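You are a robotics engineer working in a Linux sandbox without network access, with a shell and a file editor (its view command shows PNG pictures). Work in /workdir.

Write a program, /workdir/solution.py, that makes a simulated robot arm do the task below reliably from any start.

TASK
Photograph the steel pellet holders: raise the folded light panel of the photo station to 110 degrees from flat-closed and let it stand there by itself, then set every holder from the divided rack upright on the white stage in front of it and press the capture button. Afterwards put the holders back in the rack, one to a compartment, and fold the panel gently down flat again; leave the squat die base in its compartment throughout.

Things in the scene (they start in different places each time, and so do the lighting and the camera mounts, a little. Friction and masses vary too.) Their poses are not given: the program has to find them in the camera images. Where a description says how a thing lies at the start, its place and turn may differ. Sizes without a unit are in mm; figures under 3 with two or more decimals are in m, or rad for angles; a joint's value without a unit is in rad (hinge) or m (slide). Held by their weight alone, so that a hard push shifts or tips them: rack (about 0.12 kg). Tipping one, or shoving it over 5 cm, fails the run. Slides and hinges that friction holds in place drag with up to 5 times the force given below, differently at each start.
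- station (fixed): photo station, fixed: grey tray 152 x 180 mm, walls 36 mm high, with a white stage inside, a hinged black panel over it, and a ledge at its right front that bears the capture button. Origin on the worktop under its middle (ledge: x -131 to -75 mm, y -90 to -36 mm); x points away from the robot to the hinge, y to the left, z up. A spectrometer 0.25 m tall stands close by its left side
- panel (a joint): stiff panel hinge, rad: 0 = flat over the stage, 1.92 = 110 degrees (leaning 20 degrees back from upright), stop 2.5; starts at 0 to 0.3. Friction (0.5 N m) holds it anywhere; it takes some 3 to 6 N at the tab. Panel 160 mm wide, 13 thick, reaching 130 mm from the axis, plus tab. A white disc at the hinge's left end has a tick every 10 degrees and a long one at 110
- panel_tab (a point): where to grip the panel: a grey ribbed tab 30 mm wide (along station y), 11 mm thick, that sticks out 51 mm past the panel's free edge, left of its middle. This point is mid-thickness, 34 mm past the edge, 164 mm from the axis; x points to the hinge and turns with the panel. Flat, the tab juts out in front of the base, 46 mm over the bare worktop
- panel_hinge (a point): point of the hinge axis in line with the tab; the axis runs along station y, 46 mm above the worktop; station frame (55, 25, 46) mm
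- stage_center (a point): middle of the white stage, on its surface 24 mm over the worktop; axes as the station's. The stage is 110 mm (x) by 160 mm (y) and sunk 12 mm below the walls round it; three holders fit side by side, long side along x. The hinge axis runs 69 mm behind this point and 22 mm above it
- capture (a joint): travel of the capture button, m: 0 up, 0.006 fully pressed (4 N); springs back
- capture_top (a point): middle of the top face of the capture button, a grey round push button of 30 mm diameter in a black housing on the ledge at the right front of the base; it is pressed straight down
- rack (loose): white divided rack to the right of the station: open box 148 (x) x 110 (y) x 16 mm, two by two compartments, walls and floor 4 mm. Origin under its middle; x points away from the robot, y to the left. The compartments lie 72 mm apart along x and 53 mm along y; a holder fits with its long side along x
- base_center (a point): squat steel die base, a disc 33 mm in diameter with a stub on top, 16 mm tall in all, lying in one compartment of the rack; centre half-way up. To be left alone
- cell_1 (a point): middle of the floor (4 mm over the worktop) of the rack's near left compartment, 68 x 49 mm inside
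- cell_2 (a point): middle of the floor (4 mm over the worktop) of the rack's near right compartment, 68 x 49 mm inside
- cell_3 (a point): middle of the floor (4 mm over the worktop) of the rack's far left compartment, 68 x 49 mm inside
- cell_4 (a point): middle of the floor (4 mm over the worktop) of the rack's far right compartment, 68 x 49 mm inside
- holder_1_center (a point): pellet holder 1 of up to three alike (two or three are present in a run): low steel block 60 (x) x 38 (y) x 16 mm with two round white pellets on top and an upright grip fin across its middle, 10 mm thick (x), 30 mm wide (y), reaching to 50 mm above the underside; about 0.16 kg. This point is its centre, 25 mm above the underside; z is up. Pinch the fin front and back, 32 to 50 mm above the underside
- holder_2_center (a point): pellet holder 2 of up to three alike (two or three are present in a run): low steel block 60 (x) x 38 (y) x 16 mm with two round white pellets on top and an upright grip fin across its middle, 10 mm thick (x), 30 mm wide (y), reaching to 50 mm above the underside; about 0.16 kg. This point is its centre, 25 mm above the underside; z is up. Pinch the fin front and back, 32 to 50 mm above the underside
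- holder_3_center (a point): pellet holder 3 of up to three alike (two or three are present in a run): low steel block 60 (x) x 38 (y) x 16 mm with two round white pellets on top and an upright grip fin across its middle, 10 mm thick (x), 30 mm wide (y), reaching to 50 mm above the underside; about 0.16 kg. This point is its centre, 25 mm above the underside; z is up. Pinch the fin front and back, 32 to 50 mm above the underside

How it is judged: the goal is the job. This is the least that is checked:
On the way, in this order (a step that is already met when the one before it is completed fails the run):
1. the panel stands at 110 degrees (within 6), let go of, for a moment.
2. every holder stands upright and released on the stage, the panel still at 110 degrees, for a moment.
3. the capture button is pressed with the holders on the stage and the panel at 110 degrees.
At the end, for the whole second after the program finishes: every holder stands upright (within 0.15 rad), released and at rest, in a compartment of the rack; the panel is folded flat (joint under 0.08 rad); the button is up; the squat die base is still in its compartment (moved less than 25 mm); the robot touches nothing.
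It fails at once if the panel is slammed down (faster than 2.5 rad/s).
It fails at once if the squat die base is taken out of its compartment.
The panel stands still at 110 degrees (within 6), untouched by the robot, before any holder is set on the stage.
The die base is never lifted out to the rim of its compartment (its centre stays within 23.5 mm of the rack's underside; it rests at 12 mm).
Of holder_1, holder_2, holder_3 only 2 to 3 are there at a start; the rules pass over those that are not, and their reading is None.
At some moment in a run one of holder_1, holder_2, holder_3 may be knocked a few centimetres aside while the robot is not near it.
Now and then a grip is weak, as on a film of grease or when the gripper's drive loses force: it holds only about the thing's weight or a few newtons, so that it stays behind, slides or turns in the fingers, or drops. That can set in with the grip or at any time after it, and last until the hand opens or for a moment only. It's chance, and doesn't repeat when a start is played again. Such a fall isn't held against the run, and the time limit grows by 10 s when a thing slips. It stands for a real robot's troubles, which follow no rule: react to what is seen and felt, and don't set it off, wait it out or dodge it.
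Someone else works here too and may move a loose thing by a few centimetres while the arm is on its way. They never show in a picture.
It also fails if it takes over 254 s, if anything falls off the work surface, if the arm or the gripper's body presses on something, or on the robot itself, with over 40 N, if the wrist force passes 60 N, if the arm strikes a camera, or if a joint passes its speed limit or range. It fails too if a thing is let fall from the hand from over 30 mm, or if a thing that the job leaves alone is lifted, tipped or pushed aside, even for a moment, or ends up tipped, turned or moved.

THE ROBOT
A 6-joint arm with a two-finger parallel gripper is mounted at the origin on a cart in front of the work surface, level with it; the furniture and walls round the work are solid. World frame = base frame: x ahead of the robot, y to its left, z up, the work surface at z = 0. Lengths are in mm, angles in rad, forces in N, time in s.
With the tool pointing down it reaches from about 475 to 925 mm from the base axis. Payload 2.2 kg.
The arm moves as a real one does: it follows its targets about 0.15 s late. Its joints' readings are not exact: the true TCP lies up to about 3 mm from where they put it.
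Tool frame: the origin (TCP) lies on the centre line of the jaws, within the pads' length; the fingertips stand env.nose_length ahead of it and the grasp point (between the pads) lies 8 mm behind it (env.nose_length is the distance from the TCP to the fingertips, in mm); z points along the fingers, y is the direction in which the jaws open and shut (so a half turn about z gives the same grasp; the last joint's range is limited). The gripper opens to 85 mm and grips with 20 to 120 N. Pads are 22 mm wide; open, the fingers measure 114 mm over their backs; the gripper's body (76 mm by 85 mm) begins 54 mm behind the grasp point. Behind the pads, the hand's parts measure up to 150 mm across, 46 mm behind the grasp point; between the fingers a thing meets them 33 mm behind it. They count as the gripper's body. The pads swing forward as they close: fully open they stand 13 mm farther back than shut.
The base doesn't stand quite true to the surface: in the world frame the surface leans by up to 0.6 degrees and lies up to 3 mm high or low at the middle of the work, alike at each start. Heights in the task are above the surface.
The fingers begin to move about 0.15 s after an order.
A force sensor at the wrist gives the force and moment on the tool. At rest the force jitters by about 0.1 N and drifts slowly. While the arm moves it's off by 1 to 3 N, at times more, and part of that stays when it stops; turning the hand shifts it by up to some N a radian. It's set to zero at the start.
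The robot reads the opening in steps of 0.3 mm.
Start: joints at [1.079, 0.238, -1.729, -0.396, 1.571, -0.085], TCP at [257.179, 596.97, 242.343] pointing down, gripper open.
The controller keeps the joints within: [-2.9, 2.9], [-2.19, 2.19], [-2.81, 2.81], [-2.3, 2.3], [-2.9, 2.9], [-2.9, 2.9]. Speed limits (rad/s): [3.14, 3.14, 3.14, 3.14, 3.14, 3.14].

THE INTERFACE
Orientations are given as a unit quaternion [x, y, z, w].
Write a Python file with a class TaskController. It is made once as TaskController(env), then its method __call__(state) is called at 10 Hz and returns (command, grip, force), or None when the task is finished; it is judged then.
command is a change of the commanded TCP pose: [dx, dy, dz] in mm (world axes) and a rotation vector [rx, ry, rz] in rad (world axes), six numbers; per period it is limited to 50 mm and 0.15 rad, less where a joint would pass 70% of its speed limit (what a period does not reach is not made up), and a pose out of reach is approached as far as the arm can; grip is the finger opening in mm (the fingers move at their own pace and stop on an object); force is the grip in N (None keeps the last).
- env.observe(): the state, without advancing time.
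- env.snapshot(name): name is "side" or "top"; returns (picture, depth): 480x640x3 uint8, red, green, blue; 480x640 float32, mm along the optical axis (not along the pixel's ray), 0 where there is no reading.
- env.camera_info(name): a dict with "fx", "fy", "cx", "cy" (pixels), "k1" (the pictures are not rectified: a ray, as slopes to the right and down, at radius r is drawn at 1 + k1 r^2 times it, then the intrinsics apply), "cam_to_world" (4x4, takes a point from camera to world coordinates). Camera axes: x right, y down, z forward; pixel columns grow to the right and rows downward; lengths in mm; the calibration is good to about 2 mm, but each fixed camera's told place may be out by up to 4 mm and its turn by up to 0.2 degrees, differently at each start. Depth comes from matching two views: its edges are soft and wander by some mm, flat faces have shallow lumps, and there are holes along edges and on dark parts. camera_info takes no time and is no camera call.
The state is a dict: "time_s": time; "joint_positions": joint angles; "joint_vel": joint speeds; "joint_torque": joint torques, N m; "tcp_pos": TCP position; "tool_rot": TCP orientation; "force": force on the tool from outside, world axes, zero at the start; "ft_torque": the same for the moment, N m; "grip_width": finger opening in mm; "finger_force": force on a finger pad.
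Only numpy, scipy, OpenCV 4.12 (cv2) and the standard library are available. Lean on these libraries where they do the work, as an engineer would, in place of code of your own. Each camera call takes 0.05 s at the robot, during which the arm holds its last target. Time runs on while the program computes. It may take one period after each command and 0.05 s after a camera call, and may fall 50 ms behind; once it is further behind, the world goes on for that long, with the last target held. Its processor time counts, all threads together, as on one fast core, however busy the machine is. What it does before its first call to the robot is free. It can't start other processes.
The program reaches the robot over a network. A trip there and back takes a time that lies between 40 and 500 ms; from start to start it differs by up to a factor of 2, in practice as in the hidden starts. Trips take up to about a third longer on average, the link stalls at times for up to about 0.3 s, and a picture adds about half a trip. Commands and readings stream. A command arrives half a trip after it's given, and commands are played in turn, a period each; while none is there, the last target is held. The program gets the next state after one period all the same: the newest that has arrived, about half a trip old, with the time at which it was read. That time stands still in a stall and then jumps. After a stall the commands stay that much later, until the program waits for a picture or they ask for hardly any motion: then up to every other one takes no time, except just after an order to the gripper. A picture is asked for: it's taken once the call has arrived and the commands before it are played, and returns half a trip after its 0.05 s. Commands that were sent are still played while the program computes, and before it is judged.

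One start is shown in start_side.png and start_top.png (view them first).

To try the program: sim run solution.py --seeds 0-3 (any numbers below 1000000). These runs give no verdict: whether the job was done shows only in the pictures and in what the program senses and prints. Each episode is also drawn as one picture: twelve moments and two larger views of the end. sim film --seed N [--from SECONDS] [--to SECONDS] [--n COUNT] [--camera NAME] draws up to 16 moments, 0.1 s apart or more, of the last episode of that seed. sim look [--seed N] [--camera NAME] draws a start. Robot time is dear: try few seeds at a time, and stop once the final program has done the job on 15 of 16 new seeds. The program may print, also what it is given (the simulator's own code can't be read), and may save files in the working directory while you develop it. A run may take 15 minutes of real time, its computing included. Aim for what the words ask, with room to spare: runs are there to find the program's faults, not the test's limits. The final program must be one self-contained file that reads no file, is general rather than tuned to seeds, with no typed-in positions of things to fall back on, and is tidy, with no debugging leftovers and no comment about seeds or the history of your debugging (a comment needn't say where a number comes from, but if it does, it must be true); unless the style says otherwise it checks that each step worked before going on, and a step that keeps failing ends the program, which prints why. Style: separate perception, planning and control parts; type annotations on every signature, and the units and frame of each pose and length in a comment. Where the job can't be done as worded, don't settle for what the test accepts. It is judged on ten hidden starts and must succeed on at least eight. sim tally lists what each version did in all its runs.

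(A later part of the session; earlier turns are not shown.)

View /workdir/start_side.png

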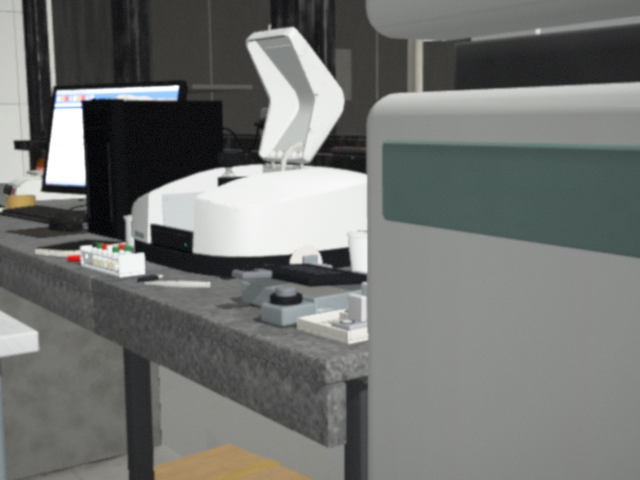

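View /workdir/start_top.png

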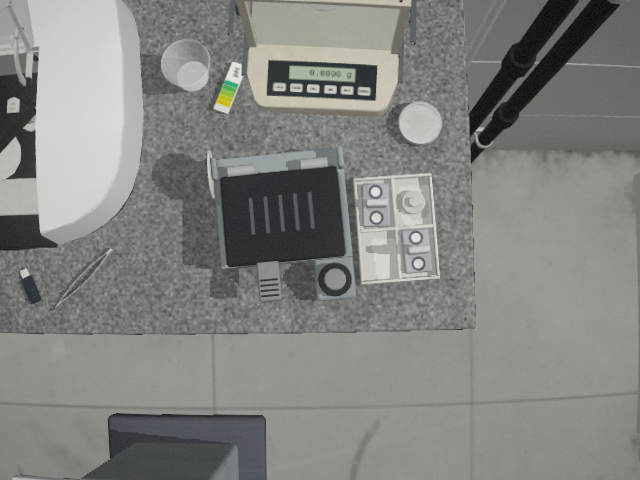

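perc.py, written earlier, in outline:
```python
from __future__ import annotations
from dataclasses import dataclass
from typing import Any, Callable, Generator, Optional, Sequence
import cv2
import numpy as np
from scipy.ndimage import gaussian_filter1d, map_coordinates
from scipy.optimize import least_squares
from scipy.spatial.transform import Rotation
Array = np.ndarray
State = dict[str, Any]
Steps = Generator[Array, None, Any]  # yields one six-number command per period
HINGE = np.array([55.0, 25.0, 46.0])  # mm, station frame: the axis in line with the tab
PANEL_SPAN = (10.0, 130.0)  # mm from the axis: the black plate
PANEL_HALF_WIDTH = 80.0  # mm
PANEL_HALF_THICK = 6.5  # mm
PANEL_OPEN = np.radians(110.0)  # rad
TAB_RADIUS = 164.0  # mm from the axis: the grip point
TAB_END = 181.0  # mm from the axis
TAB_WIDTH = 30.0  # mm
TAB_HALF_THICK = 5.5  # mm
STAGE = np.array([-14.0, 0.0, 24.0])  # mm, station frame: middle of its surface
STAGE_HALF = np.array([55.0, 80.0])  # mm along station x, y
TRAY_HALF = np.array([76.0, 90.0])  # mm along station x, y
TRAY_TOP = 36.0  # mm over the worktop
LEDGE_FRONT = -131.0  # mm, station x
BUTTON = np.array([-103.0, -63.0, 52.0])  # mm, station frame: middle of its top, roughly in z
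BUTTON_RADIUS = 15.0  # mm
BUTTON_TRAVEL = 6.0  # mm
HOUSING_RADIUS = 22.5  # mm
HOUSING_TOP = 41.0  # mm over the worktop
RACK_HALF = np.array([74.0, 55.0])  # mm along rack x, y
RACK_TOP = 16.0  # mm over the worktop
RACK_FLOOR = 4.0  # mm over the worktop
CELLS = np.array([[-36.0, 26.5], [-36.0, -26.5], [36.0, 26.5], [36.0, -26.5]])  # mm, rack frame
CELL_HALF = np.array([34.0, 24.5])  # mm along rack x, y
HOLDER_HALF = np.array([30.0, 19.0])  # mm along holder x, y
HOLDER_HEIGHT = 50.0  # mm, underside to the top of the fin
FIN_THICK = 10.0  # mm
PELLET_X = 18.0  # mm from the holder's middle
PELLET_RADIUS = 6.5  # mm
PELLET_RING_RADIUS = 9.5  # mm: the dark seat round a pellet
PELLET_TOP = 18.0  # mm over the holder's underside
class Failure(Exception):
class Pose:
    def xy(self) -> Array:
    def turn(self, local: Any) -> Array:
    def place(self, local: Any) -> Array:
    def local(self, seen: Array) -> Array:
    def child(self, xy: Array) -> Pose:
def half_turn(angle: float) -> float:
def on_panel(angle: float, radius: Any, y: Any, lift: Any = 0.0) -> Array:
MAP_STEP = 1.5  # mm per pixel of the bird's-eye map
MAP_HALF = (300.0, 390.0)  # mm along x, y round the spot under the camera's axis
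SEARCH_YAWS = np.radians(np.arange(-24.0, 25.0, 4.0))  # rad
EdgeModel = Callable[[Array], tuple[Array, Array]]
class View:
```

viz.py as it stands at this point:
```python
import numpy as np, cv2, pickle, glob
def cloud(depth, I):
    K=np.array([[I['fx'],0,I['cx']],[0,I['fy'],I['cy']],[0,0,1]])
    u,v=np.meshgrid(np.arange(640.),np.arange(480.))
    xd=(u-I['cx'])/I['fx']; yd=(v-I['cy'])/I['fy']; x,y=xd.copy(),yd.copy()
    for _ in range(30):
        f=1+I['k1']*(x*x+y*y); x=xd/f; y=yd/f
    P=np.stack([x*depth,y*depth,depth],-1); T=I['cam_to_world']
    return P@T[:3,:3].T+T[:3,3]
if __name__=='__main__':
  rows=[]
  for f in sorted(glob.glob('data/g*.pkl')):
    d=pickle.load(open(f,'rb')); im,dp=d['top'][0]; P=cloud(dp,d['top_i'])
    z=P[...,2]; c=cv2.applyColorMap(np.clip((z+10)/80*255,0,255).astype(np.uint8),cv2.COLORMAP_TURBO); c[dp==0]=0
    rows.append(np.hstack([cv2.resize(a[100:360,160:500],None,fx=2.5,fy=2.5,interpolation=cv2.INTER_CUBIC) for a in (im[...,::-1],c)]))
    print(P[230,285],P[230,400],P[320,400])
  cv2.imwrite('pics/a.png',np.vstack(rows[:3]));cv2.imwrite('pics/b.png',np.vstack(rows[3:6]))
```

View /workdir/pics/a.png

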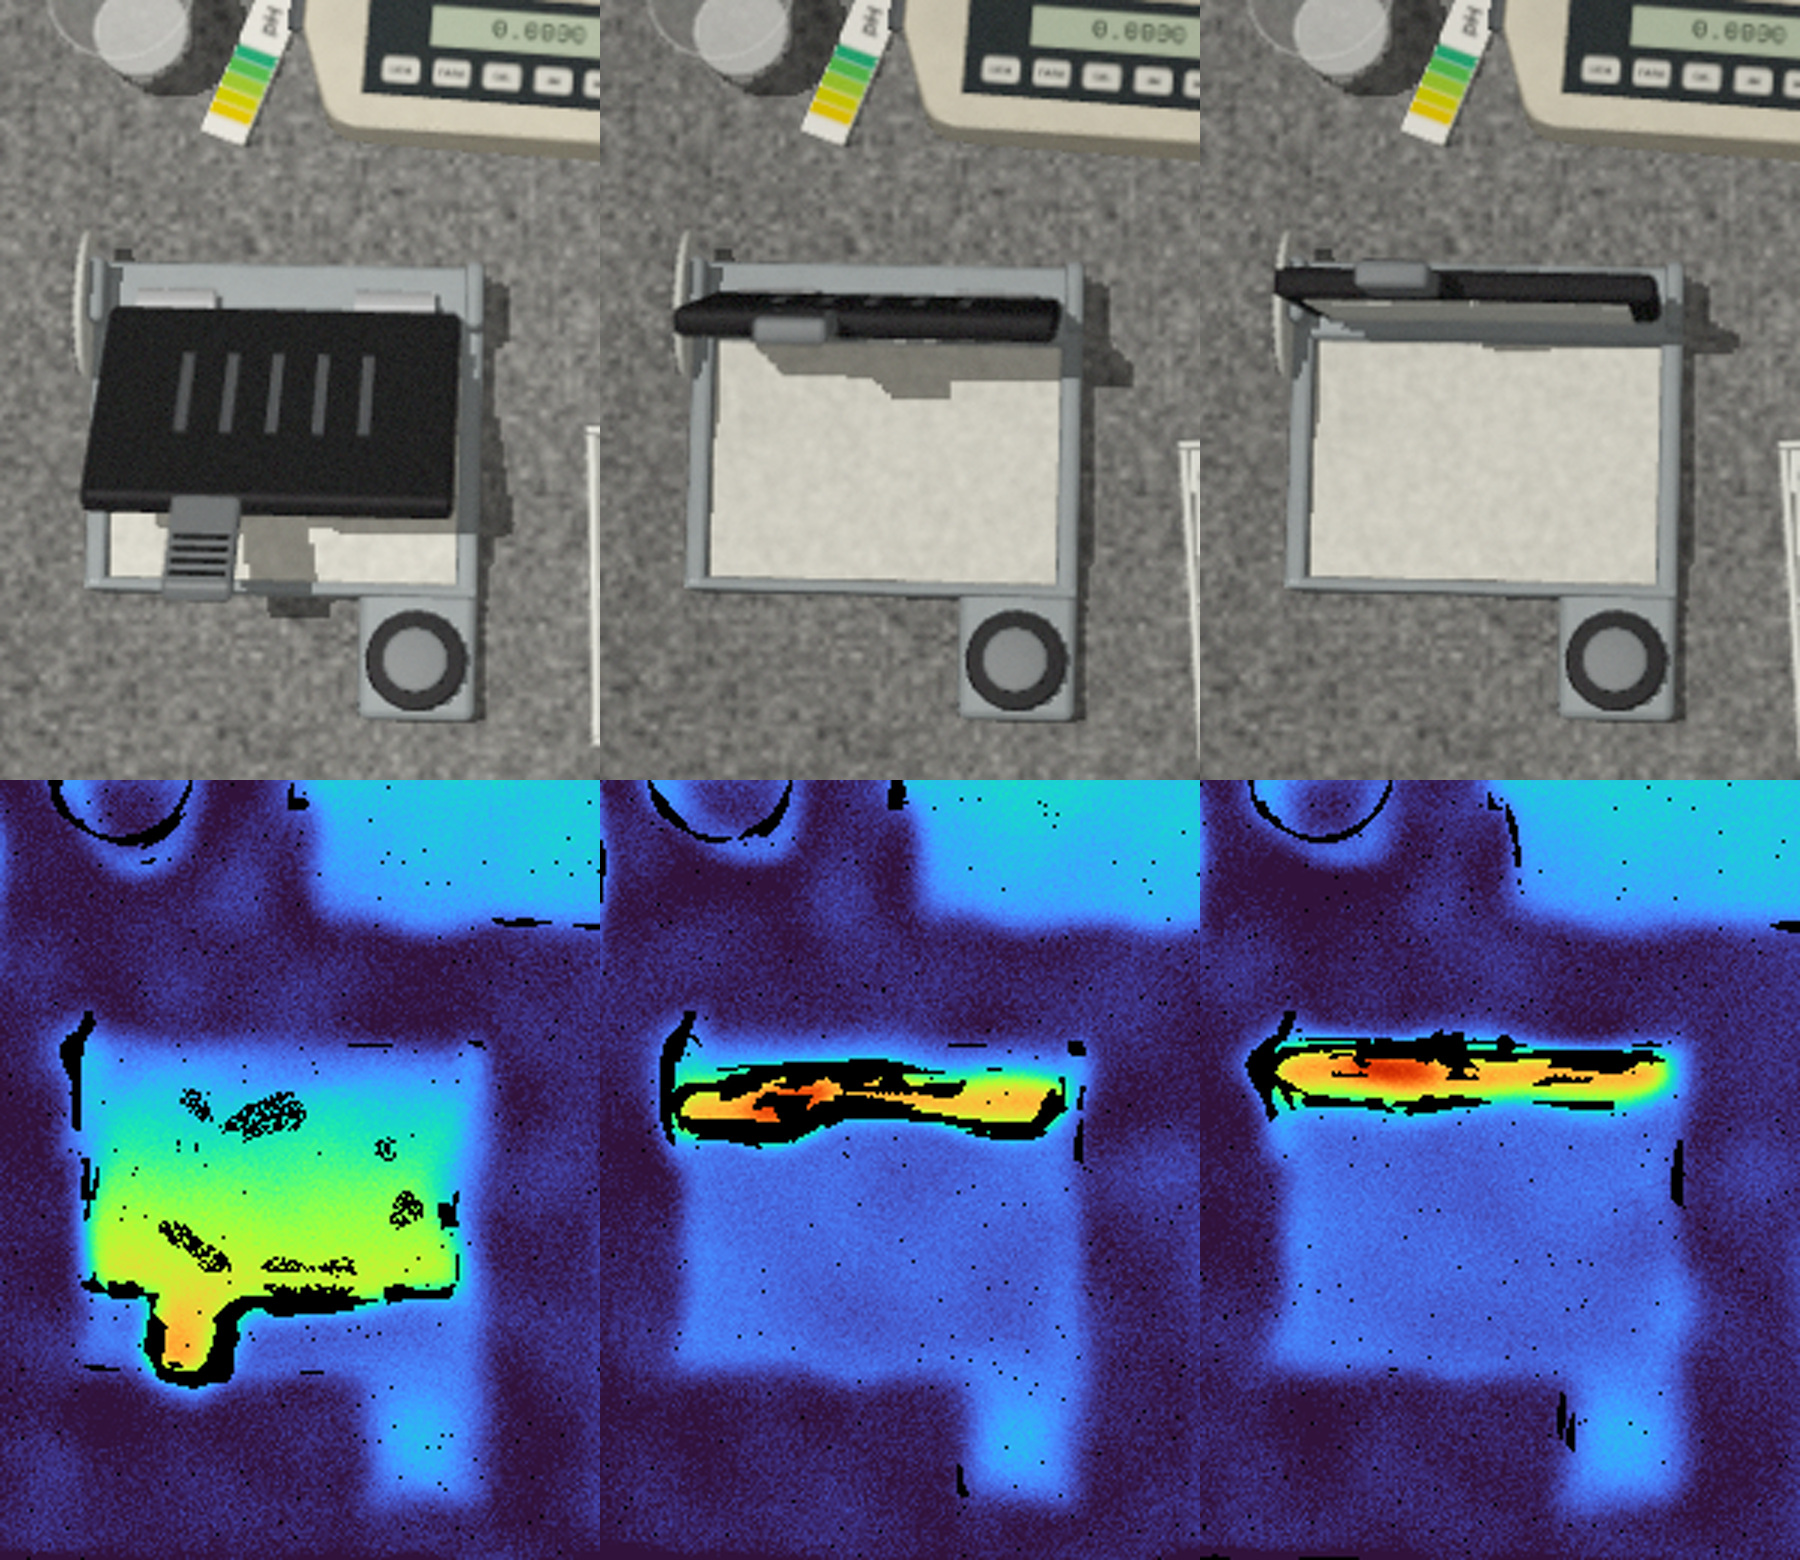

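```bash
cd /workdir; cat > t2.py <<'E'
from perc import *
import pickle,glob
from viz import cloud
l,p,I=pickle.load(open('data/ex2.pkl','rb'))
S,_=find_station(View(*p[0][1],I))
def ang(v,S):
    A=np.arange(0,2.55,.004)[:,None]; y=np.r_[-70:6:4.,46:72:4.]
    e=S.place(on_panel(A,130,y,-6.5)); d=S.turn([2.,0,0])
    f=v.brightness(e-d); b=v.brightness(e+d)
    sc=np.mean((f-b)/(f+b),1); k=np.argmax(sc); return A[k,0],sc[k], np.sort(sc[np.abs(A[:,0]-A[k,0])>.25])[-1]
for t,q,_ in p: print(t,ang(View(*q,I),S),find_rack(View(*q,I)))
cv2.imwrite('pics/a.png',np.hstack([cv2.resize(q[0][180:350,330:480,::-1],None,fx=4,fy=4,interpolation=cv2.INTER_CUBIC) for t,q,_ in p[1:]]))
for f in sorted(glob.glob('data/g*.pkl')):
    d=pickle.load(open(f,'rb')); v=View(*d['top'][0],d['top_i']); S,a=find_station(v); P=cloud(d['top'][0][1],d['top_i']).reshape(-1,3); P=P[(d['top'][0][1].ravel()>0)]
    L=S.local(P); m=(P[:,2]>170)&(L[:,0]>0)&(L[:,1]<110)&(L[:,1]>-200)
    m2=(P[:,2]>100)&(L[:,0]<150)&(L[:,0]>-100)&(L[:,1]>100)
    print(a,ang(v,S),np.percentile(L[m,0],[.5,5]),np.percentile(P[m,2],99),np.percentile(L[m,1],99),'spec',np.percentile(L[m2,1],[.2,2]))
E
python3 t2.py
```

View /workdir/pics/a.png

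```text
rack 0.8844804167747498 1.0
start (np.float64(0.108), np.float32(0.49960554), np.float32(0.20869422)) Pose(x=np.float64(477.6725450087737), y=np.float64(-405.54137114197135), yaw=np.float64(0.021200701144486616))
rack 0.8845974206924438 1.0
0.8 (np.float64(0.72), np.float32(0.5732728), np.float32(0.20570308)) Pose(x=np.float64(477.66848112552196), y=np.float64(-405.5436494693828), yaw=np.float64(0.020791495603616435))
rack 0.8972885608673096 1.0
1.45 (np.float64(1.368), np.float32(0.44333696), np.float32(0.20874985)) Pose(x=np.float64(473.30919563849034), y=np.float64(-405.0328849380278), yaw=np.float64(0.06776276683225729))
rack 0.897424042224884 1.0
1.9198621771937625 (np.float64(1.484), np.float32(0.48367018), np.float32(0.21120071)) Pose(x=np.float64(473.3066036217105), y=np.float64(-405.03723586287316), yaw=np.float64(0.06747862557184353))
0.1485481255965262 (np.float64(0.108), np.float32(0.49960554), np.float32(0.20869422)) [214.67002716 216.41099069] 291.5663491186133 4.175464308368012 spec [145.46039624 150.90060751]
0.09781820502115965 (np.float64(0.08), np.float32(0.49502006), np.float32(0.11055248)) [238.17869829 240.42947154] 271.72140966420017 -20.450888281139413 spec [127.48689716 132.73907485]
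0.24618636548006662 (np.float64(0.252), np.float32(0.6909745), np.float32(0.41373208)) [230.61139044 234.23797821] 300.795779915901 74.85512708147546 spec [223.11251318 226.42297537]
0.2125951951492844 (np.float64(0.22), np.float32(0.7037341), np.float32(0.15596445)) [212.13088438 213.91444683] 291.345022407372 -20.465431531146375 spec [126.61469299 133.21651971]
0.1408512623376496 (np.float64(0.128), np.float32(0.53084344), np.float32(0.2860749)) [210.20580801 213.88633074] 292.1695159876709 25.8402699836465 spec [182.44997743 185.9627323 ]
0.18032927745416083 (np.float64(0.192), np.float32(0.7256206), np.float32(0.1599445)) [237.89523989 240.79080886] 284.1642774688883 -3.5239244651364143 spec [139.15792669 142.55991034]
```

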